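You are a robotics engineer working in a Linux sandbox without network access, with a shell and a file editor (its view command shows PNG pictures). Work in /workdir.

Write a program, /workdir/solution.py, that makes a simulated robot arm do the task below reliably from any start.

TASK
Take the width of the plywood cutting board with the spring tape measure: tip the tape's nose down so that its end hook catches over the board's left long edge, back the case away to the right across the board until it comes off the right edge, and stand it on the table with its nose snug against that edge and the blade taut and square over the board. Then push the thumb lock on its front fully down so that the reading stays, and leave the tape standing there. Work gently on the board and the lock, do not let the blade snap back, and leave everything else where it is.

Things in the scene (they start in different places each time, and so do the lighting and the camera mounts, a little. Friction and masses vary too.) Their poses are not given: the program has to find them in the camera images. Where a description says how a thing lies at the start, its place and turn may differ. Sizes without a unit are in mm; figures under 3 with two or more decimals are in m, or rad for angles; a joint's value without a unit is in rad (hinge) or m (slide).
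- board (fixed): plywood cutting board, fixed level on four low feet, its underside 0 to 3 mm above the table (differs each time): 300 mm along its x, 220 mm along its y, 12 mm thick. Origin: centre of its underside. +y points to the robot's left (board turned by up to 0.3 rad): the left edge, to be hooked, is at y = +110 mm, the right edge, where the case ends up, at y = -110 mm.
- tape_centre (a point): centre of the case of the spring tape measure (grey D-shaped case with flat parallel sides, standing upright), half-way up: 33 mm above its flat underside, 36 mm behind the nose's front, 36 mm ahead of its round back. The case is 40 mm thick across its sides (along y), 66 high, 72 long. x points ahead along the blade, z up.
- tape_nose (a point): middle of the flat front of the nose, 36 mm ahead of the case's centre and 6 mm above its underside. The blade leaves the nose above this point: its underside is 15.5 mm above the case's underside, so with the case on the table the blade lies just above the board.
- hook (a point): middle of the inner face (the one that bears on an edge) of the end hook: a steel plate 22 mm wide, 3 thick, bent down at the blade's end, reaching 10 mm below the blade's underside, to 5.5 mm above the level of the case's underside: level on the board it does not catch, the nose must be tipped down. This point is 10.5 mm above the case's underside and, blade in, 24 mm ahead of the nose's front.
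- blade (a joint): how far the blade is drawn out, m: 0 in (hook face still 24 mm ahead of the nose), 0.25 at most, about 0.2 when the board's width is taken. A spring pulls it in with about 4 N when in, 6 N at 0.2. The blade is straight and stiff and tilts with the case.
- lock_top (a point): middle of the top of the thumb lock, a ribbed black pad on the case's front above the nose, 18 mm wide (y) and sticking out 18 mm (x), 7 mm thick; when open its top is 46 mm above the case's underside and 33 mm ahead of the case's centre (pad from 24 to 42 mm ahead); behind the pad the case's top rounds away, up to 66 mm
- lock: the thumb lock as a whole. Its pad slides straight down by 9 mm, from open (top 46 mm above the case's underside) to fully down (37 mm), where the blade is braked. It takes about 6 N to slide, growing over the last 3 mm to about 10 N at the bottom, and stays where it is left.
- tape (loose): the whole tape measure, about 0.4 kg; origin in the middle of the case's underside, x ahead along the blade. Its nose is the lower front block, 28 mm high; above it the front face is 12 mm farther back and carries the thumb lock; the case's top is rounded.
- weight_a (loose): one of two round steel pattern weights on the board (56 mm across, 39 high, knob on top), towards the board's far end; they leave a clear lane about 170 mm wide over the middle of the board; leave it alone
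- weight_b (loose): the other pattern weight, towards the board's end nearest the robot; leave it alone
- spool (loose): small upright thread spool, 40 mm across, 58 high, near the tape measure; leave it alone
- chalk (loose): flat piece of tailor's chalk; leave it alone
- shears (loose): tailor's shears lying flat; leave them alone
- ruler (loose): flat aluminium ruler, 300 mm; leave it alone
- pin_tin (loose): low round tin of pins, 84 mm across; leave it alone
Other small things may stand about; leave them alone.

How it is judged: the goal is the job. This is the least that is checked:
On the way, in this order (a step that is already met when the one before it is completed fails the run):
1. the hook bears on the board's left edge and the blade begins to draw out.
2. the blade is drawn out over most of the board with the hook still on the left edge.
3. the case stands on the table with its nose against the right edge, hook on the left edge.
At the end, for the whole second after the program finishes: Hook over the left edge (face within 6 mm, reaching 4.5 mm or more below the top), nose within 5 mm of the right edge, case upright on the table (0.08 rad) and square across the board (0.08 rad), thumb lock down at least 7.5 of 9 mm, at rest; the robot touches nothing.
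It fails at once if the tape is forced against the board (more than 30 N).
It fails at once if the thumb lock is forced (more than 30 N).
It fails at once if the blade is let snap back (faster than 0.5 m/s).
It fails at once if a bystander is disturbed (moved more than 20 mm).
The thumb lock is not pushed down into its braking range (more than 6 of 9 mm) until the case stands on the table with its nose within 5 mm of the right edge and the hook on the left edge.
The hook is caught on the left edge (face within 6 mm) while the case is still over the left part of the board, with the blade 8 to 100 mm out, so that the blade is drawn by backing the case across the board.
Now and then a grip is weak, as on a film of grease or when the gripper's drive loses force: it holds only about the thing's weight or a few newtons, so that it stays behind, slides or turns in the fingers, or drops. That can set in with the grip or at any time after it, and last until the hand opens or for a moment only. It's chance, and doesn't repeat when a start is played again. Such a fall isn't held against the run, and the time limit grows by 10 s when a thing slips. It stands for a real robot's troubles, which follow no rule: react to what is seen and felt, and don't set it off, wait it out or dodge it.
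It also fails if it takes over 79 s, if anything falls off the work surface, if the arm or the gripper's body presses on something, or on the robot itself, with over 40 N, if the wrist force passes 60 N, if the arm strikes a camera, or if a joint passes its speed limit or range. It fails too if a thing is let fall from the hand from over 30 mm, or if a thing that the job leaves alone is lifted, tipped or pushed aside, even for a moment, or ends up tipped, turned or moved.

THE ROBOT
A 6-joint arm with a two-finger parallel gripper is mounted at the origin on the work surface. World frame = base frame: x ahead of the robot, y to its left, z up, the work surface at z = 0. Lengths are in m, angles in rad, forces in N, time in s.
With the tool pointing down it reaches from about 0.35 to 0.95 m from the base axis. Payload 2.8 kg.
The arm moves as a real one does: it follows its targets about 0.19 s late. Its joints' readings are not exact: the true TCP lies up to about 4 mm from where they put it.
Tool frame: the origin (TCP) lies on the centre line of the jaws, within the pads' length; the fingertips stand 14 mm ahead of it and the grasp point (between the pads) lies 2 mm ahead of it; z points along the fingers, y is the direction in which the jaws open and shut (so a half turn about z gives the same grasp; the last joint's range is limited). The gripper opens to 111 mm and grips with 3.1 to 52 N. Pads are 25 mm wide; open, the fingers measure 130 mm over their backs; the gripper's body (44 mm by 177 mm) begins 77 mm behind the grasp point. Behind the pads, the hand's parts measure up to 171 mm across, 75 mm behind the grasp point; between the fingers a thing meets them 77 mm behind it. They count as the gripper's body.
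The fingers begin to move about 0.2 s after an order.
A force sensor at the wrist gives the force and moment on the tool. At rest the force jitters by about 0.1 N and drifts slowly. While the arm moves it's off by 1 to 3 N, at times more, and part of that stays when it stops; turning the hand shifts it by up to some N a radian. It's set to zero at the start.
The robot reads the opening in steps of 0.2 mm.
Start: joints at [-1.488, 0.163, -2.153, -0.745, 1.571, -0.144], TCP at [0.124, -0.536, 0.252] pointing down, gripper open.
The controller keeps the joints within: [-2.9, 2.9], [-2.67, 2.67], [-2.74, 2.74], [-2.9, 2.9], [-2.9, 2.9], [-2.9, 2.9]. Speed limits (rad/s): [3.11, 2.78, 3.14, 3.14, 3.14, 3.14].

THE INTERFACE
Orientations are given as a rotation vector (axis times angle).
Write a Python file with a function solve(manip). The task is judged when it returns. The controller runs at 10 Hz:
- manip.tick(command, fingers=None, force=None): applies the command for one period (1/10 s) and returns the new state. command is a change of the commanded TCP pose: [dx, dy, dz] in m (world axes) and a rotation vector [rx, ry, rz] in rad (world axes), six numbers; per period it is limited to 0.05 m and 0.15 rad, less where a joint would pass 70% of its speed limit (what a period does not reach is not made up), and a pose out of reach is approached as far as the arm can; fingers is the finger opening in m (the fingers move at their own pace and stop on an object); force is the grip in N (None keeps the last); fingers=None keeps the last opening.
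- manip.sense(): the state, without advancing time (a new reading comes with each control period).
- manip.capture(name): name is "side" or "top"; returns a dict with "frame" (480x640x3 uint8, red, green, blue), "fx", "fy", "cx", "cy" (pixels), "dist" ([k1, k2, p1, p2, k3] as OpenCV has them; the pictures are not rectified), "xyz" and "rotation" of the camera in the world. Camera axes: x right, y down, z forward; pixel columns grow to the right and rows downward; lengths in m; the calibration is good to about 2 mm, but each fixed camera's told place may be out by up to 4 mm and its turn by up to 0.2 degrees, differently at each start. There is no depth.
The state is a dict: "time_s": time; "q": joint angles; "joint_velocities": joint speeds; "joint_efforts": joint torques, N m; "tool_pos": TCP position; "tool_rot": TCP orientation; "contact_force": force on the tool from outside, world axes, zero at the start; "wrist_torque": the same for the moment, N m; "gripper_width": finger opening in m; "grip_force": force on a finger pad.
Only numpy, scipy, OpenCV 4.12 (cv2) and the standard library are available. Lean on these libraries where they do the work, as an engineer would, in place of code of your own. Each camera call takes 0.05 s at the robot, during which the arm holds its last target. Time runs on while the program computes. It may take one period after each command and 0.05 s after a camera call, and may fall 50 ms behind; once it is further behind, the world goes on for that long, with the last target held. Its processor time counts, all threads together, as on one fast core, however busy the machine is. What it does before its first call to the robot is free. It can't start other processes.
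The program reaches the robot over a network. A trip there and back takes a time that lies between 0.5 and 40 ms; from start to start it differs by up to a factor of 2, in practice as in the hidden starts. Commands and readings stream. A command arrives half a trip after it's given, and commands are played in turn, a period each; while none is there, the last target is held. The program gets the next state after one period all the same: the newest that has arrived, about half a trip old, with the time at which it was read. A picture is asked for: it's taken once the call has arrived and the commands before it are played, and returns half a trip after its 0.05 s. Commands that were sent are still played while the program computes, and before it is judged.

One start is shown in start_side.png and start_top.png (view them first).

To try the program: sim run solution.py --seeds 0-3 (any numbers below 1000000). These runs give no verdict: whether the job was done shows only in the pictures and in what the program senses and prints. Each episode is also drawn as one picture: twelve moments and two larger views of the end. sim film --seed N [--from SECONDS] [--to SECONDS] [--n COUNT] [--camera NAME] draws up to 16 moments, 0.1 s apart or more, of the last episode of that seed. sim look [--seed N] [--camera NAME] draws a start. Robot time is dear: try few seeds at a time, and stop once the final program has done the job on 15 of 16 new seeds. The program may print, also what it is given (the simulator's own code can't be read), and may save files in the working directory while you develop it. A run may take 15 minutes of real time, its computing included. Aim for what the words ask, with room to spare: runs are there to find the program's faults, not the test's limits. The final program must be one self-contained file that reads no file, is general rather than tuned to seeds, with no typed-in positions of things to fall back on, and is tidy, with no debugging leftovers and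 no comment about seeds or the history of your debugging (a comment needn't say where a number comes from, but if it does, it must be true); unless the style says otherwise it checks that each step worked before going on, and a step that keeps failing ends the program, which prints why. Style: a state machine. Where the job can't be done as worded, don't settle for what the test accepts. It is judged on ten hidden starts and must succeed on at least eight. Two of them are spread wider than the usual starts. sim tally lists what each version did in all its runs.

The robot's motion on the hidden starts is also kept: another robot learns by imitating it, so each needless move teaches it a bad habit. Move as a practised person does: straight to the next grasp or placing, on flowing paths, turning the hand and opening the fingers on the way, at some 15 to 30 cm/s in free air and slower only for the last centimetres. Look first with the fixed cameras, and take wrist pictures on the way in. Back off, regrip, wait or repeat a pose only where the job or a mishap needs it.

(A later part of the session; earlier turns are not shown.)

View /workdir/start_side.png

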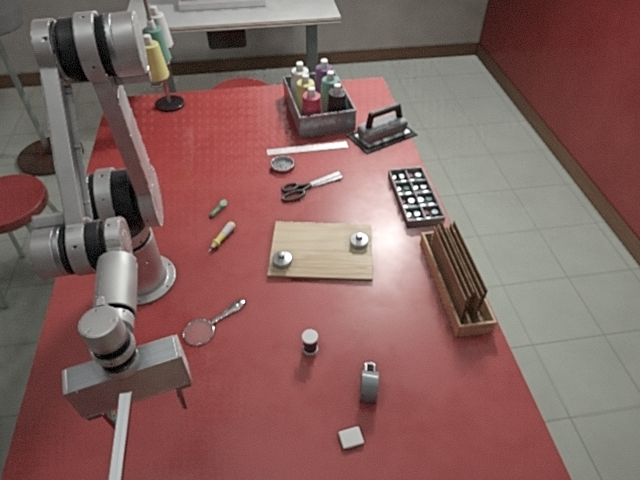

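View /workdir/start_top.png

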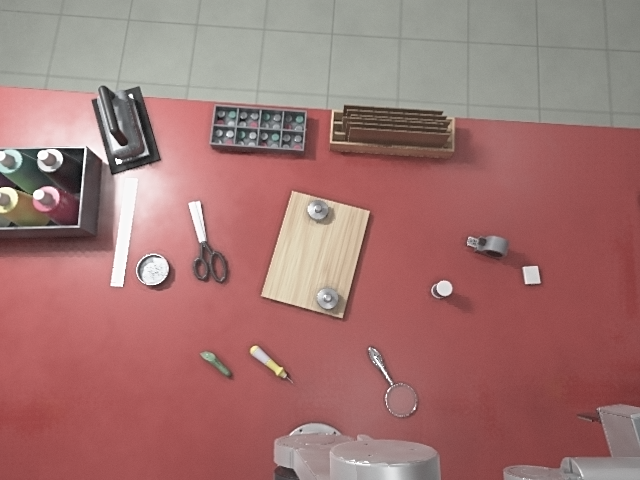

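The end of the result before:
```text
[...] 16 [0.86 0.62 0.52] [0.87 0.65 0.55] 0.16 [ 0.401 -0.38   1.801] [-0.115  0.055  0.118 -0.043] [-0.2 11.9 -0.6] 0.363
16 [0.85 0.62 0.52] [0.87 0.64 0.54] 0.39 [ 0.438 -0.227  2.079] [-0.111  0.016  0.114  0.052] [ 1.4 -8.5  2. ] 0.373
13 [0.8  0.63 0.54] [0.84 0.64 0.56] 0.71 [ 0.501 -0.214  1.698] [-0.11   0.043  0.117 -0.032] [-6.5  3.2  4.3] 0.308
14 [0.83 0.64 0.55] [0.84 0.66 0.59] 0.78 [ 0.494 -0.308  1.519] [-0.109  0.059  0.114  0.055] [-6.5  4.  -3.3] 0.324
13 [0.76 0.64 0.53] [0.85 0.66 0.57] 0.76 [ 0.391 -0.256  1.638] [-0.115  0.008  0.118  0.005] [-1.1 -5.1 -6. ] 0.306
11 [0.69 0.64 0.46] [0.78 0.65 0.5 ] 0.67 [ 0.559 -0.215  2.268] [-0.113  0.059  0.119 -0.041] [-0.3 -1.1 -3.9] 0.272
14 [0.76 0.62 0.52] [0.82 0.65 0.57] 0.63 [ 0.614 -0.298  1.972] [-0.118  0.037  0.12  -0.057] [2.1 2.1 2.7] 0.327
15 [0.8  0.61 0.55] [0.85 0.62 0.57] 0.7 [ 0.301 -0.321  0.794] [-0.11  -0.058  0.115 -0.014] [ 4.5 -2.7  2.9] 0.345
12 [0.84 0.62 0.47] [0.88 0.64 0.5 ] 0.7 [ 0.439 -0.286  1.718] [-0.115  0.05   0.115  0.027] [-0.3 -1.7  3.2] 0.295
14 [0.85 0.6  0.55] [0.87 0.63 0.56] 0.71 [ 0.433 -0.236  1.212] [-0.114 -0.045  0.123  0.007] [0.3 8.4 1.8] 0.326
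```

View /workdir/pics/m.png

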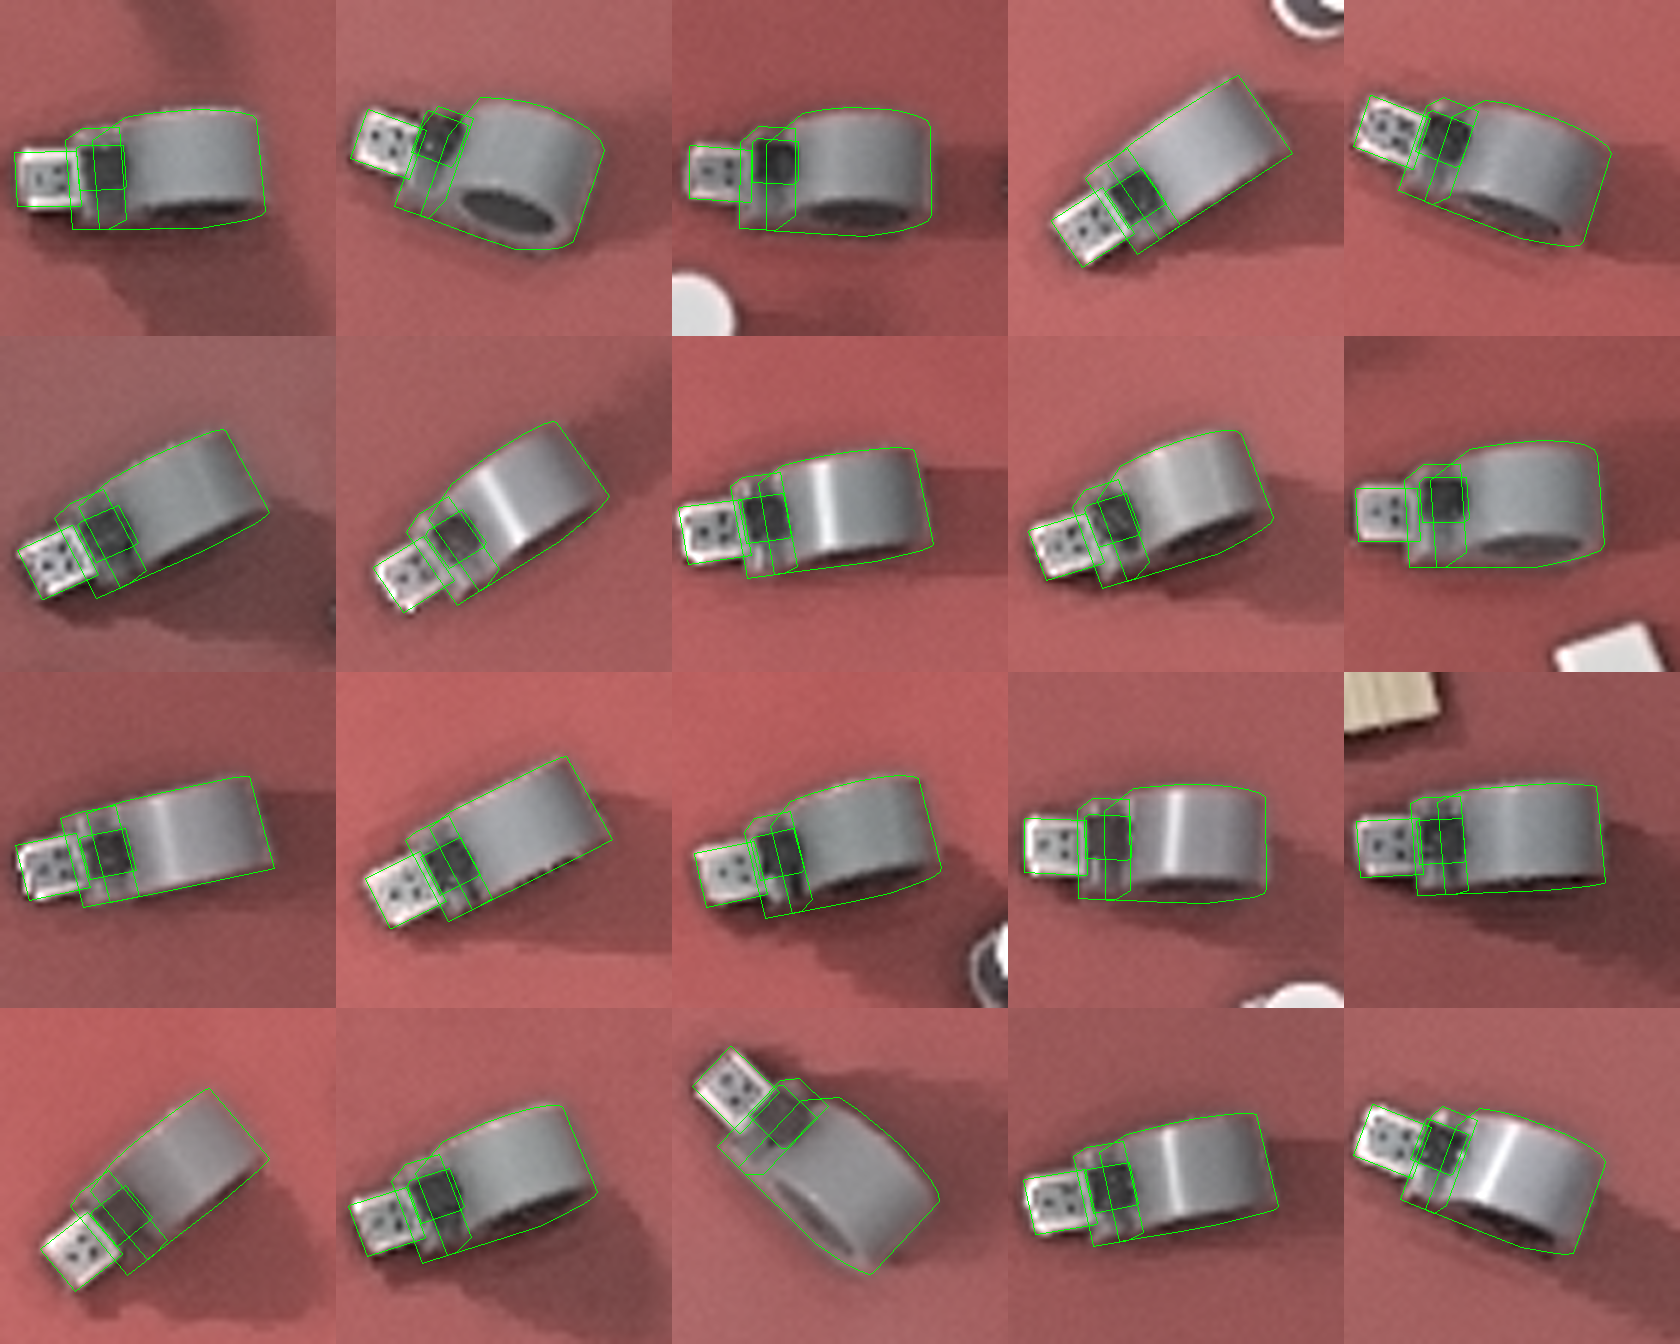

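```bash
cd /workdir/dev; cat > proto_body.py <<'E'

import pickle
from scipy.ndimage import convolve1d
FLIP=np.diag([-1.,1,-1])
GZ=0.033
def axes(yaw,pitch): return Rotation.from_euler("ZY",[yaw,pitch]).as_matrix()
def solve(manip):
    LOG=[];PICS={}
    def pic(n): PICS[n]=({c:manip.capture(c) for c in("top","side")},manip.sense())
    pic('start')
    t,s=View(PICS['start'][0]['top']),View(PICS['start'][0]['side'])
    a=fit_board(t,rough_board(t)); b=fit_board(s,a); off=(b-a)[:2]*0.4
    g=greyness(t); res=[]
    for c in tape_candidates(t,g):
        m=TapeMatcher(t,g,c); res.append(m.search(c,0)+(m,))
    _,p,m=max(res,key=lambda r:r[0]); p,sc=fit_tape(m,p,0)
    p[:2]+=off;a[:2]+=off
    print(a,p,sc,off)
    st=manip.sense()
    S=dict(pos=st['tool_pos'].copy(),R=Rotation.from_rotvec(st['tool_rot']).as_matrix(),tag='')
    M=S['R']@FLIP; S['pose']=np.r_[S['pos'],np.arctan2(M[1,0],M[0,0]),0]
    def step(q,**k):
        Rn=axes(q[3],q[4])@FLIP
        st=manip.tick(np.r_[q[:3]-S['pos'],Rotation.from_matrix(Rn@S['R'].T).as_rotvec()],**k)
        S.update(pos=q[:3].copy(),R=Rn,pose=q.copy()); LOG.append((S['tag'],q.copy(),st)); return st
    def go(tag,wps,win=5,stop=None,**k):
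        S['tag']=tag
        P=np.array([S['pose']]+[w for w,_ in wps]);d=np.diff(P,axis=0)
        T=np.r_[0,np.cumsum(np.maximum(np.linalg.norm(d[:,:3],axis=1)/[v for _,v in wps],np.linalg.norm(d[:,3:],axis=1)/0.8))]
        tt=np.arange(-(win//2)+1,np.ceil(T[-1]/.1)+win//2+1)*.1
        Q=np.array([np.interp(tt,T,c) for c in P.T]).T
        w=np.hanning(win+2)[1:-1];Q=convolve1d(Q,w/w.sum(),axis=0,mode='nearest')
        for q in Q:
            st=step(q,**k)
            if stop and stop(st): return True
            if np.linalg.norm(st['contact_force'])>22 and tag!='up': print('guard',tag); raise Failure
    def hold(tag,n,**k):
        S['tag']=tag
        for _ in range(n): st=step(S['pose'],**k)
        return st
    yaw=a[2]+np.pi/2; h=np.array([np.cos(yaw),np.sin(yaw),0]); edge=np.r_[a[:2],0]+h*.11
    def at(s,zh,L,th): return np.r_[edge+h*s+[0,0,zh]+axes(yaw,th)@[-(0.036+L),0,GZ-.0055],yaw,th]
    def tilt(L,dz): return np.arcsin(dz/np.hypot(L,.0055))+np.arctan2(.0055,L)
    try:
        G=np.r_[p[:2],GZ,p[2],0];up=np.array([0,0,1,0,0.])
        go('reach',[(G+up*.08,.28),(G+up*.03,.15),(G,.08)],fingers=.068)
        hold('w',2);hold('close',10,fingers=0.,force=45);pic('grip')
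        th=tilt(.024,.011);H=at(.01,.007,.024,th)
        go('lift',[(G+up*.08,.15)]);hold('w',4);pic('lift')
        go('carry',[(H+up*.04,.25),(H+up*.015,.08)]);hold('w',4);pic('over')
        go('down',[(H,.03)]);hold('w',4)
        go('catch',[(at(0,.007,.024,th)-np.r_[h*.003,0,0],.025)],win=3);hold('w',4);pic('catch')
        go('draw',[(at(0,np.interp(L,[.024,.1],[.007,.006]),L,tilt(L,np.interp(L,[.024,.1],[.011,.013]))),.07) for L in np.linspace(.03,.228,40)]);hold('w',4);pic('drawn')
        go('lower',[(at(0,.0055,.228,0)+up*.002,.03)]);hold('w',4)
        f0=manip.sense()['contact_force']
        go('nose',[(at(0,.0055,.214,0)+up*.002,.008)],win=1,stop=lambda s:(s['contact_force']-f0)@h<-3);hold('w',4)
        f0=manip.sense()['contact_force']
        go('stand',[(S['pose']-up*.005,.006)],win=1,stop=lambda s:(s['contact_force']-f0)[2]>2.5);hold('w',4)
        hold('open',8,fingers=.056);pic('open')
        B=S['pose'].copy();B[2]=GZ;F=B+np.r_[h*.043,0,0]
        go('rise',[(B+up*.055,.12)]);go('over',[(F+up*.055,.1)],fingers=0.,force=20);go('appr',[(F+up*.032,.06)]);hold('w',4);pic('lock')
        f0=manip.sense()['contact_force']
        go('press',[(F+up*.012,.01)],win=1,stop=lambda s:(s['contact_force']-f0)[2]>12);hold('w',3)
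        go('up',[(F+up*.1,.15)]);hold('w',3);pic('end')
    except Failure: pass
    pickle.dump((LOG,PICS,h,a,p),open('/workdir/data/run.pkl','wb'))
E
cat vis.py proto_body.py > proto.py; cd ..; sim run dev/proto.py --seeds 0; cat > dev/lg.py <<'E'
import pickle,sys,numpy as np
np.set_printoptions(precision=2,suppress=True,linewidth=200,sign=' ',floatmode='fixed')
LOG,PICS,h,a,p=pickle.load(open('/workdir/data/run.pkl','rb'))
B=np.array([h,np.cross([0,0,1],h),[0,0,1]])
for tag,q,s in LOG:
    print('%-6s %.2f'%(tag,s['time_s']),'%6.1f %6.1f %.2f'%(q[:3]@h*1e3,q[2]*1e3,q[4]),'e',B@(s['tool_pos']-q[:3])*1e3,'F',B@s['contact_force'],'T',B@s['wrist_torque'],'%.1f %.0f'%(s['gripper_width']*1e3,s['grip_force']))
E
python3 dev/lg.py; ls pics
```

```text
seed 0: ran (21.61 s, 0.42 s of it while the program computed)
  peaks (forces smoothed over 0.04 s; joint_speed as a share of its limit): {'wrist_N': 23.3, 'joint_speed': 0.29}
  printed:
    [ 0.47689341  0.08822794 -0.29216941] [ 0.61724818 -0.34675423  1.17607257] 0.898849606513977 [-0.00150642 -0.00014943]
    guard stand
seed 0 drawn, picture: /workdir/pics/film_21_0.png
1 run
reach  0.64 -475.8  251.2 0.00 e [-1.38  1.79  0.59] F [ 0.01  0.08  0.06] T [-0.01  0.01 -0.00] 110.9 0
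reach  0.74 -470.3  248.9 0.00 e [-6.90  8.93  2.97] F [-0.06  0.14 -0.08] T [ 0.01  0.00  0.00] 110.9 0
reach  0.84 -459.3  244.1 0.00 e [-17.34  20.70   8.47] F [-0.52  0.72 -0.16] T [ 0.05  0.02  0.01] 105.1 0
reach  0.94 -444.1  237.6 0.00 e [-27.91  31.28  15.59] F [-1.12  0.68 -0.30] T [ 0.04  0.03  0.00] 93.7 0
reach  1.04 -427.5  230.5 0.00 e [-33.92  38.51  19.76] F [ 0.17  0.44  0.58] T [ 0.04  0.01  0.01] 81.4 0
reach  1.14 -411.0  223.4 0.00 e [-36.68  41.45  21.15] F [ 0.33  0.23  0.17] T [ 0.02 -0.00 -0.00] 70.7 0
reach  1.24 -394.4  216.3 0.00 e [-37.61  42.25  21.24] F [ 0.26  0.73 -0.17] T [ 0.02  0.02  0.01] 68.3 0
reach  1.34 -377.9  209.1 0.00 e [-37.92  42.31  21.20] F [ 0.25  0.53 -1.04] T [-0.00  0.01  0.00] 68.1 0
reach  1.44 -361.3  202.0 0.00 e [-38.05  42.18  21.24] F [-0.72 -0.30 -0.21] T [-0.00 -0.01  0.00] 67.9 0
reach  1.54 -344.8  194.9 0.00 e [-37.40  42.55  20.47] F [ 0.49  0.35  0.06] T [-0.00  0.01 -0.00] 67.9 0
reach  1.64 -328.3  187.8 0.00 e [-35.22  44.32  17.88] F [ 0.53 -0.18  0.70] T [ 0.02 -0.04  0.00] 67.9 0
reach  1.74 -311.7  180.7 0.00 e [-34.53  45.03  16.96] F [ 0.39 -0.17  0.03] T [ 0.00 -0.02  0.00] 67.9 0
reach  1.84 -295.2  173.6 0.00 e [-34.81  44.88  17.23] F [ 0.06 -0.30 -0.20] T [-0.00 -0.00 -0.00] 67.9 0
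reach  1.94 -278.6  166.5 0.00 e [-34.93  44.86  17.33] F [ 0.19 -1.02 -0.29] T [-0.00  0.01 -0.00] 67.9 0
reach  2.04 -262.1  159.3 0.00 e [-35.04  44.84  17.41] F [ 0.38 -0.76 -0.23] T [ 0.01 -0.02 -0.01] 67.9 0
reach  2.14 -245.5  152.2 0.00 e [-35.14  44.80  17.49] F [ 0.43  0.60  0.12] T [ 0.00 -0.00 -0.01] 67.9 0
reach  2.24 -229.0  145.1 0.00 e [-35.24  44.76  17.58] F [-0.39 -0.57  0.13] T [-0.01  0.00 -0.00] 67.9 0
reach  2.34 -212.4  138.0 0.00 e [-35.34  44.68  17.69] F [ 0.66 -0.33 -0.17] T [ 0.00 -0.00 -0.00] 67.9 0
reach  2.44 -195.9  130.9 0.00 e [-35.68  44.16  18.30] F [ 0.65 -0.01 -0.82] T [-0.02  0.00  0.01] 67.9 0
reach  2.54 -180.0  123.5 0.00 e [-35.60  42.15  19.92] F [-0.49  0.79  0.09] T [ 0.02 -0.00  0.01] 67.9 0
reach  2.64 -166.8  114.7 0.00 e [-32.69  37.39  22.18] F [ 0.00 -0.47 -0.18] T [-0.03  0.00  0.00] 67.9 0
reach  2.74 -158.5  103.7 0.00 e [-25.68  28.60  25.37] F [ 1.07 -0.73 -0.90] T [-0.04 -0.03 -0.01] 67.9 0
reach  2.84 -155.0   90.5 0.00 e [-16.44  17.27  29.30] F [ 0.15 -0.91  0.45] T [-0.06 -0.03  0.01] 67.9 0
reach  2.94 -154.3   76.7 0.00 e [-7.88  9.33 30.01] F [ 1.01 -1.00 -0.46] T [-0.03 -0.05 -0.01] 67.9 0
reach  3.04 -154.3   64.3 0.00 e [-3.26  4.18 29.12] F [ 0.21 -0.61  0.55] T [-0.04 -0.02  0.01] 67.9 0
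reach  3.14 -154.3   54.3 0.00 e [-1.61  1.71 26.09] F [ 0.01 -0.49  0.05] T [-0.03 -0.00 -0.01] 67.9 0
reach  3.24 -154.3   46.0 0.00 e [-1.08  0.74 21.44] F [-0.16 -0.71  0.02] T [-0.03 -0.01  0.01] 67.9 0
reach  3.34 -154.3   39.5 0.00 e [-0.89  0.58 16.66] F [-0.45 -0.54 -0.48] T [-0.02  0.01  0.01] 67.9 0
reach  3.44 -154.3   35.3 0.00 e [-0.66  0.37 12.20] F [-0.05 -0.27  0.04] T [-0.03 -0.01 -0.01] 67.9 0
reach  3.54 -154.3   33.4 0.00 e [-0.48  0.17  7.69] F [ 0.00 -0.51 -0.70] T [-0.01 -0.00 -0.01] 67.9 0
reach  3.64 -154.3   33.0 0.00 e [-0.36  0.07  3.92] F [-0.20 -0.23 -0.66] T [-0.02 -0.01  0.00] 67.9 0
w      3.74 -154.3   33.0 0.00 e [-0.47 -0.02  1.93] F [-0.13 -0.29 -0.26] T [-0.02  0.00  0.01] 67.9 0
w      3.84 -154.3   33.0 0.00 e [-0.50 -0.24  1.46] F [-0.06 -0.37 -0.12] T [-0.01 -0.01  0.00] 67.9 0
close  3.94 -154.3   33.0 0.00 e [-0.53 -0.40  1.47] F [ 0.03 -0.30 -0.16] T [-0.01  0.01  0.02] 67.9 0
close  4.04 -154.3   33.0 0.00 e [-0.52 -0.39  1.33] F [ 0.06 -0.36  0.03] T [-0.01 -0.00 -0.00] 67.9 0
close  4.14 -154.3   33.0 0.00 e [-0.48 -0.30  1.06] F [-0.18 -0.31 -0.14] T [-0.02 -0.01  0.00] 62.2 0
close  4.24 -154.3   33.0 0.00 e [-0.46 -0.22  0.84] F [ 0.01 -0.34  0.09] T [-0.01 -0.00 -0.01] 50.7 0
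close  4.34 -154.3   33.0 0.00 e [-0.45 -0.20  0.74] F [-0.07 -0.76 -0.13] T [-0.12  0.02 -0.01] 39.8 45
close  4.44 -154.3   33.0 0.00 e [-0.45 -0.20  0.74] F [ 0.41  0.47  1.11] T [ 0.18 -0.08  0.00] 39.8 45
close  4.54 -154.3   33.0 0.00 e [-0.44 -0.20  0.74] F [ 0.38  0.60  1.09] T [ 0.17 -0.08 -0.00] 39.8 45
close  4.64 -154.3   33.0 0.00 e [-0.45 -0.20  0.74] F [ 0.37  0.46  1.12] T [ 0.17 -0.10 -0.01] 39.8 45
close  4.74 -154.3   33.0 0.00 e [-0.44 -0.20  0.74] F [ 0.39  0.60  1.09] T [ 0.17 -0.08 -0.01] 39.8 45
close  4.84 -154.3   33.0 0.00 e [-0.45 -0.20  0.74] F [ 0.51  0.58  1.16] T [ 0.17 -0.09 -0.00] 39.8 45
lift   5.08 -154.3   34.2 0.00 e [-0.45 -0.20 -0.51] F [ 0.37  0.48  1.06] T [ 0.18 -0.09 -0.01] 39.8 45
lift   5.17 -154.3   39.3 0.00 e [-0.45 -0.20 -5.51] F [ 0.36  0.58  1.11] T [ 0.18 -0.09 -0.01] 39.8 45
lift   5.28 -154.3   49.2 0.00 e [ -0.44  -0.18 -15.50] F [-0.20 -1.28 -3.31] T [-0.17  0.03  0.01] 39.8 45
lift   5.38 -154.3   63.0 0.00 e [ -0.24   0.40 -26.60] F [ 0.23 -0.09 -5.93] T [-0.00  0.00  0.00] 39.8 45
lift   5.47 -154.3   78.0 0.00 e [ -0.67  -0.83 -29.93] F [-0.04 -0.23 -5.34] T [-0.01  0.02 -0.01] 39.8 45
lift   5.58 -154.3   92.2 0.00 e [ -1.36  -2.83 -26.75] F [-0.23 -0.46 -3.84] T [-0.07  0.02 -0.01] 39.8 45
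lift   5.67 -154.3  103.4 0.00 e [ -1.30  -2.67 -21.95] F [ 0.13 -0.78 -3.97] T [-0.00  0.00  0.01] 39.8 45
lift   5.78 -154.3  110.1 0.00 e [ -1.10  -2.10 -15.24] F [-0.39 -0.55 -4.05] T [-0.00 -0.01  0.01] 39.8 45
lift   5.88 -154.3  112.6 0.00 e [-0.89 -1.48 -7.95] F [-0.26 -0.71 -3.78] T [-0.01  0.01 -0.01] 39.8 45
lift   5.97 -154.3  113.0 0.00 e [-0.64 -0.77 -2.85] F [-0.14 -0.55 -3.96] T [-0.01  0.01  0.01] 39.8 45
w      6.08 -154.3  113.0 0.00 e [-0.43 -0.14 -0.94] F [ 0.17 -0.29 -4.39] T [-0.01  0.01 -0.01] 39.8 45
w      6.17 -154.3  113.0 0.00 e [-0.27  0.33 -0.89] F [ 0.06 -0.27 -4.62] T [-0.01  0.00  0.01] 39.8 45
w      6.28 -154.3  113.0 0.00 e [-0.20  0.53 -1.01] F [ 0.05 -0.37 -4.79] T [-0.02  0.01  0.00] 39.8 45
w      6.38 -154.3  113.0 0.00 e [-0.21  0.51 -0.74] F [ 0.15 -0.52 -4.90] T [-0.03 -0.00 -0.00] 39.8 45
carry  6.60 -152.5  113.0 0.00 e [-2.09 -0.69  0.08] F [-0.02 -0.39 -4.70] T [-0.02  0.01 -0.00] 39.8 45
carry  6.70 -145.2  112.9 0.01 e [-9.00 -4.92  0.61] F [-0.30 -0.88 -4.65] T [-0.04  0.06  0.01] 39.8 45
carry  6.80 -130.6  112.7 0.03 e [-20.01 -10.31  -0.37] F [-1.02 -0.27 -5.35] T [-0.01  0.09  0.01] 39.8 45
carry  6.90 -110.6  112.4 0.06 e [-31.80 -16.45  -0.65] F [-1.20 -0.51 -3.73] T [-0.08  0.10  0.01] 39.8 45
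carry  7.00  -88.7  112.1 0.10 e [-39.35 -20.95  -0.33] F [-0.67 -0.69 -4.42] T [-0.07  0.03  0.01] 39.8 45
carry  7.10  -66.9  111.8 0.13 e [-42.40 -23.08   0.03] F [-0.05 -0.71 -4.04] T [-0.06 -0.05 -0.00] 39.8 45
carry  7.20  -45.0  111.4 0.16 e [-43.24 -23.97   0.38] F [-0.26 -0.12 -4.47] T [-0.04 -0.14  0.00] 39.8 45
carry  7.30  -23.2  111.1 0.19 e [-43.43 -24.30   0.56] F [-0.17 -0.37 -4.92] T [-0.05 -0.19  0.00] 39.8 45
carry  7.40   -1.3  110.8 0.23 e [-43.49 -24.38   0.61] F [ 0.18 -0.11 -3.85] T [-0.04 -0.26  0.00] 39.8 45
carry  7.50   20.5  110.5 0.26 e [-43.53 -24.37   0.60] F [ 0.06 -0.16 -4.53] T [-0.05 -0.30  0.01] 39.8 45
carry  7.60   42.4  110.2 0.29 e [-43.57 -24.34   0.60] F [ 0.13 -0.31 -5.20] T [-0.05 -0.34 -0.00] 39.8 45
carry  7.70   64.2  109.9 0.32 e [-43.61 -24.30   0.59] F [ 0.25 -0.11 -5.37] T [-0.04 -0.38  0.02] 39.8 45
carry  7.80   86.1  109.6 0.35 e [-43.62 -25.12   1.44] F [ 0.45 -0.25 -4.89] T [-0.03 -0.43  0.01] 39.8 45
carry  7.90  107.9  109.3 0.39 e [-43.51 -26.72   2.98] F [ 0.65 -0.43 -3.82] T [-0.08 -0.48  0.01] 39.8 45
carry  8.00  129.8  109.0 0.42 e [-43.44 -26.54   2.80] F [-0.53  0.19 -4.85] T [-0.04 -0.53  0.00] 39.8 45
carry  8.10  151.6  108.7 0.45 e [-43.37 -26.52   2.74] F [-0.04 -0.40 -4.41] T [-0.04 -0.59  0.01] 39.8 45
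carry  8.20  173.5  108.3 0.48 e [-43.32 -26.50   2.69] F [ 0.19 -0.08 -4.23] T [-0.11 -0.63  0.03] 39.8 45
carry  8.30  195.3  108.0 0.52 e [-43.93 -24.32   1.29] F [-0.14 -1.39 -4.48] T [-0.10 -0.67  0.03] 39.8 45
carry  8.40  217.2  107.7 0.55 e [-44.99 -21.47  -0.65] F [-0.57  0.00 -4.49] T [-0.00 -0.73 -0.02] 39.8 45
carry  8.50  239.0  107.4 0.58 e [-45.14 -21.74  -0.56] F [-0.05 -0.31 -4.86] T [-0.04 -0.76  0.01] 39.8 45
carry  8.60  260.9  107.1 0.61 e [-45.25 -21.98  -0.47] F [-0.61 -0.75 -5.35] T [-0.04 -0.80  0.01] 39.8 45
carry  8.70  281.6  106.4 0.64 e [-44.26 -21.51   0.06] F [-0.86 -0.42 -4.87] T [-0.04 -0.87 -0.00] 39.8 45
carry  8.80  298.3  104.3 0.67 e [-39.24 -19.49   3.54] F [ 0.35 -0.53 -5.62] T [-0.02 -0.94  0.00] 39.8 45
carry  8.90  308.4   99.8 0.68 e [-28.93 -15.26   9.98] F [-0.10 -0.35 -4.67] T [ 0.00 -0.94 -0.01] 39.8 45
carry  9.00  312.3   93.5 0.69 e [-16.85  -8.92  14.76] F [ 0.14  0.01 -4.05] T [ 0.02 -1.01 -0.02] 39.8 45
carry  9.10  313.0   87.4 0.69 e [-7.59 -3.44 16.13] F [ 0.32  0.52 -4.68] T [ 0.02 -1.03 -0.02] 39.8 45
carry  9.20  313.0   83.4 0.69 e [-2.94 -0.97 13.08] F [-0.05 -0.38 -5.09] T [ 0.01 -1.04 -0.00] 39.8 45
carry  9.30  313.0   81.7 0.69 e [-2.35  0.74  7.10] F [-0.21 -0.30 -5.59] T [-0.01 -1.05  0.01] 39.8 45
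carry  9.40  313.0   81.4 0.69 e [-3.11  2.13  2.13] F [-0.74  0.39 -5.39] T [ 0.02 -1.02 -0.04] 39.8 45
w      9.50  313.0   81.4 0.69 e [-2.24  1.31  0.66] F [-0.21 -0.26 -5.25] T [-0.04 -1.04  0.03] 39.8 45
w      9.60  313.0   81.4 0.69 e [-1.31  0.46  0.82] F [-0.07 -0.38 -4.85] T [ 0.00 -1.06 -0.02] 39.8 45
w      9.70  313.0   81.4 0.69 e [-0.89 -0.02  1.10] F [-0.32 -0.37 -4.91] T [-0.01 -1.01  0.01] 39.8 45
w      9.80  313.0   81.4 0.69 e [-0.66 -0.11  1.03] F [-0.27 -0.30 -5.01] T [-0.02 -1.01 -0.00] 39.8 45
down   10.03  313.0   81.1 0.69 e [-0.50 -0.12  0.93] F [-0.31 -0.33 -5.02] T [-0.03 -0.98  0.01] 39.8 45
down   10.13  313.0   80.1 0.69 e [-0.44 -0.17  1.85] F [-0.37 -0.41 -4.99] T [-0.02 -0.99  0.00] 39.8 45
down   10.23  313.0   78.1 0.69 e [-0.32 -0.30  3.53] F [-0.32 -0.16 -4.83] T [-0.04 -1.00  0.00] 39.8 45
down   10.33  313.0   75.4 0.69 e [-0.12 -0.55  5.34] F [-0.30 -0.47 -4.94] T [-0.03 -1.01  0.01] 39.8 45
down   10.43  313.0   72.4 0.69 e [ 0.13 -0.86  6.54] F [-0.14 -0.44 -4.84] T [-0.01 -1.00  0.01] 39.8 45
down   10.53  313.0   69.6 0.69 e [ 0.40 -1.19  6.83] F [-0.20 -0.43 -4.81] T [-0.02 -0.99  0.01] 39.8 45
down   10.63  313.0   67.6 0.69 e [ 0.67 -1.53  6.14] F [-0.44 -0.69 -4.85] T [-0.01 -1.00  0.01] 39.8 45
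down   10.73  313.0   66.6 0.69 e [ 0.91 -1.82  4.75] F [-0.31 -0.49 -5.01] T [-0.00 -1.00  0.01] 39.8 45
down   10.83  313.0   66.4 0.69 e [ 1.10 -2.05  3.30] F [-0.31 -0.25 -5.04] T [-0.01 -1.02  0.02] 39.8 45
w      10.93  313.0   66.4 0.69 e [ 0.73 -1.59  2.05] F [-0.36 -0.43 -5.21] T [-0.03 -1.01  0.01] 39.8 45
w      11.03  313.0   66.4 0.69 e [ 0.16 -0.89  1.30] F [-0.31 -0.33 -5.06] T [-0.01 -1.01  0.00] 39.8 45
w      11.13  313.0   66.4 0.69 e [-0.01 -0.69  1.13] F [-0.33 -0.40 -5.08] T [-0.03 -1.01 -0.00] 39.8 45
w      11.23  313.0   66.4 0.69 e [-0.13 -0.54  1.03] F [-0.05 -0.29 -5.09] T [-0.02 -1.03 -0.01] 39.8 45
catch  11.33  312.4   66.4 0.69 e [ 0.40 -0.42  0.95] F [-0.23 -0.23 -5.08] T [-0.02 -1.00  0.01] 39.8 45
catch  11.43  310.5   66.4 0.69 e [ 2.12 -0.23  0.81] F [-0.08 -0.36 -5.13] T [-0.04 -1.02  0.02] 39.8 45
catch  11.53  308.0   66.4 0.69 e [ 4.14  0.37  0.35] F [-0.24 -0.31 -4.91] T [-0.03 -1.01  0.01] 39.8 45
catch  11.63  305.5   66.4 0.69 e [ 5.71  1.52 -0.52] F [-0.31 -0.33 -4.53] T [-0.04 -1.01  0.01] 39.8 45
catch  11.73  303.0   66.4 0.69 e [ 6.72  2.59 -1.41] F [ 0.13 -0.50 -4.86] T [ 0.00 -1.04 -0.01] 39.8 45
catch  11.83  301.0   66.4 0.69 e [ 5.72  2.69 -2.37] F [-0.27 -0.16 -5.08] T [-0.02 -1.02  0.01] 39.8 45
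catch  11.93  300.1   66.4 0.69 e [ 3.21  2.12 -2.58] F [-0.37 -0.82 -5.21] T [-0.02 -1.01  0.00] 39.8 45
catch  12.03  300.0   66.4 0.69 e [ 1.24  1.04 -1.28] F [-0.60 -0.44 -5.27] T [-0.02 -1.01  0.00] 39.8 45
w      12.13  300.0   66.4 0.69 e [ 0.35  0.25 -0.03] F [ 0.77 -0.23 -5.36] T [ 0.01 -1.24 -0.01] 39.8 45
w      12.23  300.0   66.4 0.69 e [ 0.17 -0.05  0.48] F [ 2.06 -0.12 -5.59] T [ 0.01 -1.50 -0.01] 39.8 45
w      12.33  300.0   66.4 0.69 e [ 0.08 -0.05  0.51] F [ 2.89 -0.23 -5.76] T [ 0.01 -1.68 -0.01] 39.8 45
w      12.43  300.0   66.4 0.69 e [ 0.03 -0.05  0.49] F [ 3.40 -0.11 -5.94] T [ 0.00 -1.79 -0.02] 39.8 45
draw   12.67  299.5   66.3 0.68 e [ 0.39 -0.04  0.50] F [ 4.43 -0.37 -5.77] T [-0.07 -2.00  0.03] 39.8 45
draw   12.77  297.5   66.0 0.66 e [ 2.05 -0.22  0.80] F [ 4.90  1.31 -5.51] T [ 0.29 -2.05 -0.14] 39.8 45
draw   12.87  293.4   65.5 0.61 e [ 5.09 -0.60  1.51] F [ 4.41  0.52 -6.12] T [ 0.13 -1.98 -0.06] 39.8 45
draw   12.97  287.6   64.8 0.54 e [ 8.86 -0.65  1.81] F [ 4.26 -0.54 -5.87] T [ 0.00 -1.95 -0.01] 39.8 45
draw   13.07  280.9   64.0 0.48 e [11.55 -0.64  1.97] F [ 4.75 -0.66 -6.23] T [-0.05 -1.89  0.00] 39.8 45
draw   13.17  274.0   63.1 0.43 e [12.76 -0.64  2.14] F [ 4.15 -0.12 -5.82] T [ 0.02 -1.81 -0.01] 39.8 45
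draw   13.27  267.1   62.3 0.38 e [13.08 -0.63  2.22] F [ 4.40  0.37 -6.29] T [ 0.00 -1.71 -0.00] 39.8 45
draw   13.37  260.1   61.6 0.35 e [13.11 -0.62  2.18] F [ 4.42 -0.26 -6.28] T [-0.00 -1.65  0.01] 39.8 45
draw   13.47  253.1   60.9 0.31 e [13.14 -0.68  2.48] F [ 4.24  0.44 -5.87] T [ 0.05 -1.58  0.00] 39.8 45
draw   13.57  246.2   60.3 0.29 e [13.37 -1.06  3.48] F [ 4.39  0.38 -6.34] T [ 0.07 -1.52 -0.00] 39.8 45
draw   13.67  239.2   59.8 0.26 e [13.69 -1.65  4.90] F [ 4.36  0.05 -6.13] T [ 0.09 -1.49  0.02] 39.8 45
draw   13.77  232.2   59.4 0.24 e [14.00 -2.29  6.28] F [ 4.36  0.25 -5.27] T [ 0.07 -1.43  0.03] 39.8 45
draw   13.87  225.2   59.0 0.23 e [13.04 -2.75  6.54] F [-1.82 -1.35 -3.65] T [-0.24 -0.06  0.09] 39.8 45
draw   13.97  218.2   58.6 0.21 e [13.01 -2.50  6.08] F [-0.21  0.21 -4.14] T [-0.01 -0.39  0.01] 39.8 45
draw   14.07  211.2   58.3 0.20 e [12.93 -2.49  5.89] F [ 0.50 -0.26 -4.37] T [-0.01 -0.36  0.01] 39.8 45
draw   14.17  204.2   58.1 0.19 e [12.99 -2.46  5.79] F [ 0.24 -0.23 -4.20] T [-0.02 -0.32  0.00] 39.8 45
draw   14.27  197.2   57.8 0.18 e [13.35 -2.05  4.88] F [-0.40 -0.38 -4.67] T [-0.02 -0.32 -0.01] 39.8 45
draw   14.37  190.2   57.5 0.17 e [13.29 -1.21  3.15] F [ 0.01 -0.15 -4.76] T [-0.01 -0.30 -0.00] 39.8 45
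draw   14.47  183.2   57.2 0.16 e [13.24 -0.62  1.92] F [ 0.09 -0.47 -4.51] T [-0.01 -0.28  0.01] 39.8 45
draw   14.57  176.2   56.9 0.15 e [13.28 -0.41  1.41] F [-0.21 -0.44 -4.57] T [-0.02 -0.26 -0.01] 39.8 45
draw   14.67  169.3   56.7 0.14 e [13.34 -0.36  1.27] F [-0.00 -0.31 -4.62] T [-0.04 -0.25  0.02] 39.8 45
draw   14.77  162.3   56.5 0.13 e [13.39 -0.33  1.18] F [ 0.29 -0.33 -4.20] T [-0.03 -0.23 -0.00] 39.8 45
draw   14.87  155.3   56.3 0.13 e [13.42 -0.30  1.09] F [-0.24 -0.14 -5.19] T [-0.02 -0.22  0.01] 39.8 45
draw   14.97  148.3   56.1 0.12 e [13.44 -0.27  1.01] F [ 0.02 -0.07 -4.40] T [-0.03 -0.19 -0.01] 39.8 45
draw   15.07  141.3   56.0 0.12 e [13.46 -0.25  0.96] F [ 0.16 -0.11 -4.35] T [-0.02 -0.19 -0.01] 39.8 45
draw   15.17  134.3   55.8 0.11 e [13.47 -0.25  0.93] F [ 0.29  0.19 -4.61] T [-0.02 -0.19  0.01] 39.8 45
draw   15.27  127.3   55.7 0.11 e [13.48 -0.24  0.90] F [ 0.09 -0.36 -4.76] T [-0.03 -0.18  0.02] 39.8 45
draw   15.37  120.3   55.5 0.10 e [13.49 -0.24  0.88] F [-0.13 -0.53 -4.81] T [-0.03 -0.18 -0.01] 39.8 45
draw   15.47  113.3   55.4 0.10 e [13.49 -0.23  0.86] F [ 0.05 -0.25 -4.69] T [-0.02 -0.16  0.01] 39.8 45
draw   15.57  106.3   55.3 0.10 e [13.49 -0.23  0.84] F [-0.11 -0.63 -4.64] T [-0.03 -0.17  0.00] 39.8 45
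draw   15.67   99.3   55.2 0.09 e [13.50 -0.23  0.83] F [ 0.23 -0.88 -4.90] T [-0.01 -0.16 -0.00] 39.8 45
draw   15.77   92.3   55.1 0.09 e [13.50 -0.23  0.82] F [ 0.08 -0.51 -4.62] T [-0.01 -0.15  0.00] 39.8 45
draw   15.87   85.3   55.0 0.09 e [13.50 -0.23  0.80] F [ 0.46 -0.42 -4.83] T [-0.01 -0.15  0.01] 39.8 45
draw   15.97   78.8   54.9 0.08 e [12.95 -0.23  0.79] F [ 0.32 -0.34 -4.86] T [-0.02 -0.14 -0.00] 39.8 45
draw   16.07   74.1   54.8 0.08 e [10.89 -0.22  0.74] F [-0.20 -0.69 -4.56] T [-0.02 -0.13  0.00] 39.8 45
draw   16.17   71.6   54.8 0.08 e [ 7.30 -0.19  0.65] F [-0.37 -0.32 -4.65] T [-0.01 -0.11  0.02] 39.8 45
draw   16.27   71.0   54.8 0.08 e [ 3.54 -0.16  0.58] F [-0.47 -0.48 -4.58] T [-0.03 -0.10  0.00] 39.8 45
draw   16.37   70.9   54.8 0.08 e [ 1.09 -0.16  0.57] F [-0.48 -0.32 -4.55] T [-0.02 -0.09  0.00] 39.8 45
w      16.47   70.9   54.8 0.08 e [ 0.13 -0.18  0.62] F [-0.10 -0.19 -4.60] T [-0.02 -0.11  0.00] 39.8 45
w      16.57   70.9   54.8 0.08 e [-0.12 -0.19  0.68] F [ 0.17 -0.38 -4.63] T [-0.02 -0.12 -0.00] 39.8 45
w      16.67   70.9   54.8 0.08 e [-0.18 -0.19  0.69] F [ 0.13 -0.34 -4.61] T [-0.03 -0.11  0.01] 39.8 45
w      16.77   70.9   54.8 0.08 e [-0.23 -0.17  0.67] F [ 0.02 -0.29 -4.66] T [-0.02 -0.13 -0.02] 39.8 45
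lower  16.99   70.9   54.6 0.08 e [-0.30 -0.16  0.88] F [ 0.02 -0.36 -4.64] T [-0.01 -0.12  0.01] 39.8 45
lower  17.09   70.8   53.6 0.08 e [-0.23 -0.20  1.84] F [-0.30 -0.37 -4.44] T [-0.02 -0.07 -0.01] 39.8 45
lower  17.19   70.4   51.6 0.07 e [ 0.15 -0.31  3.53] F [ 0.04 -0.41 -4.53] T [-0.02 -0.11  0.00] 39.8 45
lower  17.29   70.0   48.9 0.06 e [ 0.44 -0.41  5.25] F [-0.04 -0.30 -4.51] T [-0.03 -0.12  0.00] 39.8 45
lower  17.39   69.6   45.9 0.04 e [ 0.58 -0.38  6.19] F [-0.02 -0.49 -4.55] T [-0.01 -0.09  0.00] 39.8 45
lower  17.49   69.1   43.0 0.03 e [ 0.56 -0.20  6.32] F [ 0.03 -0.39 -4.86] T [-0.01 -0.07 -0.00] 39.8 45
lower  17.59   68.6   40.1 0.02 e [ 0.48 -0.03  6.10] F [ 0.23 -0.15 -4.90] T [ 0.00 -0.05 -0.01] 39.8 45
lower  17.69   68.3   37.6 0.01 e [ 0.36  0.02  5.61] F [ 0.04  0.05 -4.67] T [-0.02 -0.05  0.01] 39.8 45
lower  17.79   68.0   35.9 0.00 e [ 0.16  0.04  4.52] F [-0.08 -0.29 -4.46] T [-0.03 -0.02  0.01] 39.8 45
lower  17.89   67.9   35.2 0.00 e [-0.06 -0.26  3.33] F [-1.02  2.38  4.69] T [ 0.55 -0.25  0.17] 39.8 45
lower  17.99   67.8   35.0 0.00 e [-0.25 -0.61  2.40] F [-2.44  3.13  9.32] T [ 0.72 -0.30  0.20] 39.8 45
w      18.09   67.8   35.0 0.00 e [-0.44 -0.76  1.78] F [-2.43  2.86  9.79] T [ 0.65 -0.38  0.18] 39.8 45
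w      18.19   67.8   35.0 0.00 e [-0.48 -0.85  1.57] F [-2.72  3.79 10.79] T [ 0.88 -0.39  0.26] 39.8 45
w      18.29   67.8   35.0 0.00 e [-0.47 -0.93  1.58] F [-2.42  3.40 10.38] T [ 0.81 -0.38  0.22] 39.8 45
w      18.39   67.8   35.0 0.00 e [-0.46 -0.97  1.60] F [-2.50  3.22 10.17] T [ 0.79 -0.38  0.21] 39.8 45
nose   18.49   68.6   35.0 0.00 e [-1.26 -0.96  1.58] F [-2.54  3.22 10.21] T [ 0.77 -0.36  0.22] 39.8 45
nose   18.59   69.4   35.0 0.00 e [-2.06 -0.96  1.58] F [-2.56  3.25 10.28] T [ 0.77 -0.36  0.23] 39.8 45
nose   18.69   70.2   35.0 0.00 e [-2.86 -0.97  1.58] F [-2.61  3.26 10.17] T [ 0.77 -0.37  0.22] 39.8 45
nose   18.79   71.0   35.0 0.00 e [-3.66 -0.96  1.58] F [-2.61  3.15 10.16] T [ 0.76 -0.36  0.20] 39.8 45
nose   18.89   71.8   35.0 0.00 e [-4.45 -0.96  1.58] F [-2.27  3.64 10.25] T [ 0.88 -0.41  0.25] 39.8 45
nose   18.99   72.6   35.0 0.00 e [-5.24 -0.95  1.57] F [-2.27  4.10 10.17] T [ 0.98 -0.45  0.29] 39.8 45
nose   19.09   73.4   35.0 0.00 e [-6.03 -0.95  1.58] F [-1.88  3.79 10.01] T [ 0.90 -0.55  0.26] 39.8 45
nose   19.19   74.2   35.0 0.00 e [-6.40 -0.96  1.63] F [-5.06 -0.02 10.17] T [ 0.04  0.18 -0.01] 39.8 45
nose   19.29   75.0   35.0 0.00 e [-6.49 -0.85  1.63] F [-5.14 -0.53  9.93] T [-0.06  0.16 -0.02] 39.8 45
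nose   19.39   75.8   35.0 0.00 e [-6.51 -0.73  1.63] F [-5.04 -0.54  9.92] T [-0.07  0.18 -0.02] 39.8 45
nose   19.49   76.6   35.0 0.00 e [-6.51 -0.60  1.63] F [-5.13 -0.78  9.99] T [-0.07  0.18 -0.03] 39.8 45
nose   19.59   77.4   35.0 0.00 e [-6.50 -0.47  1.63] F [-4.86 -0.65  9.97] T [-0.08  0.17 -0.01] 39.8 45
nose   19.69   78.2   35.0 0.00 e [-6.50 -0.33  1.63] F [-5.00 -0.68 10.03] T [-0.08  0.16 -0.01] 39.8 45
nose   19.79   79.0   35.0 0.00 e [-6.56 -0.22  1.64] F [-7.19 -0.94 10.88] T [-0.17  0.66  0.01] 39.8 45
w      19.89   79.0   35.0 0.00 e [-6.44 -0.20  1.69] F [-13.88  -2.07  14.45] T [-0.38  1.94  0.07] 39.8 45
w      19.99   79.0   35.0 0.00 e [-6.41 -0.17  1.70] F [-15.58  -2.68  15.56] T [-0.47  2.25  0.08] 39.8 45
w      20.09   79.0   35.0 0.00 e [-6.40 -0.16  1.71] F [-16.22  -2.66  16.17] T [-0.47  2.37  0.07] 39.8 45
w      20.19   79.0   35.0 0.00 e [-6.40 -0.16  1.71] F [-16.36  -2.68  16.36] T [-0.46  2.40  0.09] 39.8 45
stand  20.29   79.0   34.4 0.00 e [-6.39 -0.16  2.31] F [-16.44  -2.60  16.37] T [-0.45  2.40  0.09] 39.8 45
film_21_0.png
look_1.png
look_2.png
look_3.png
m.png
```

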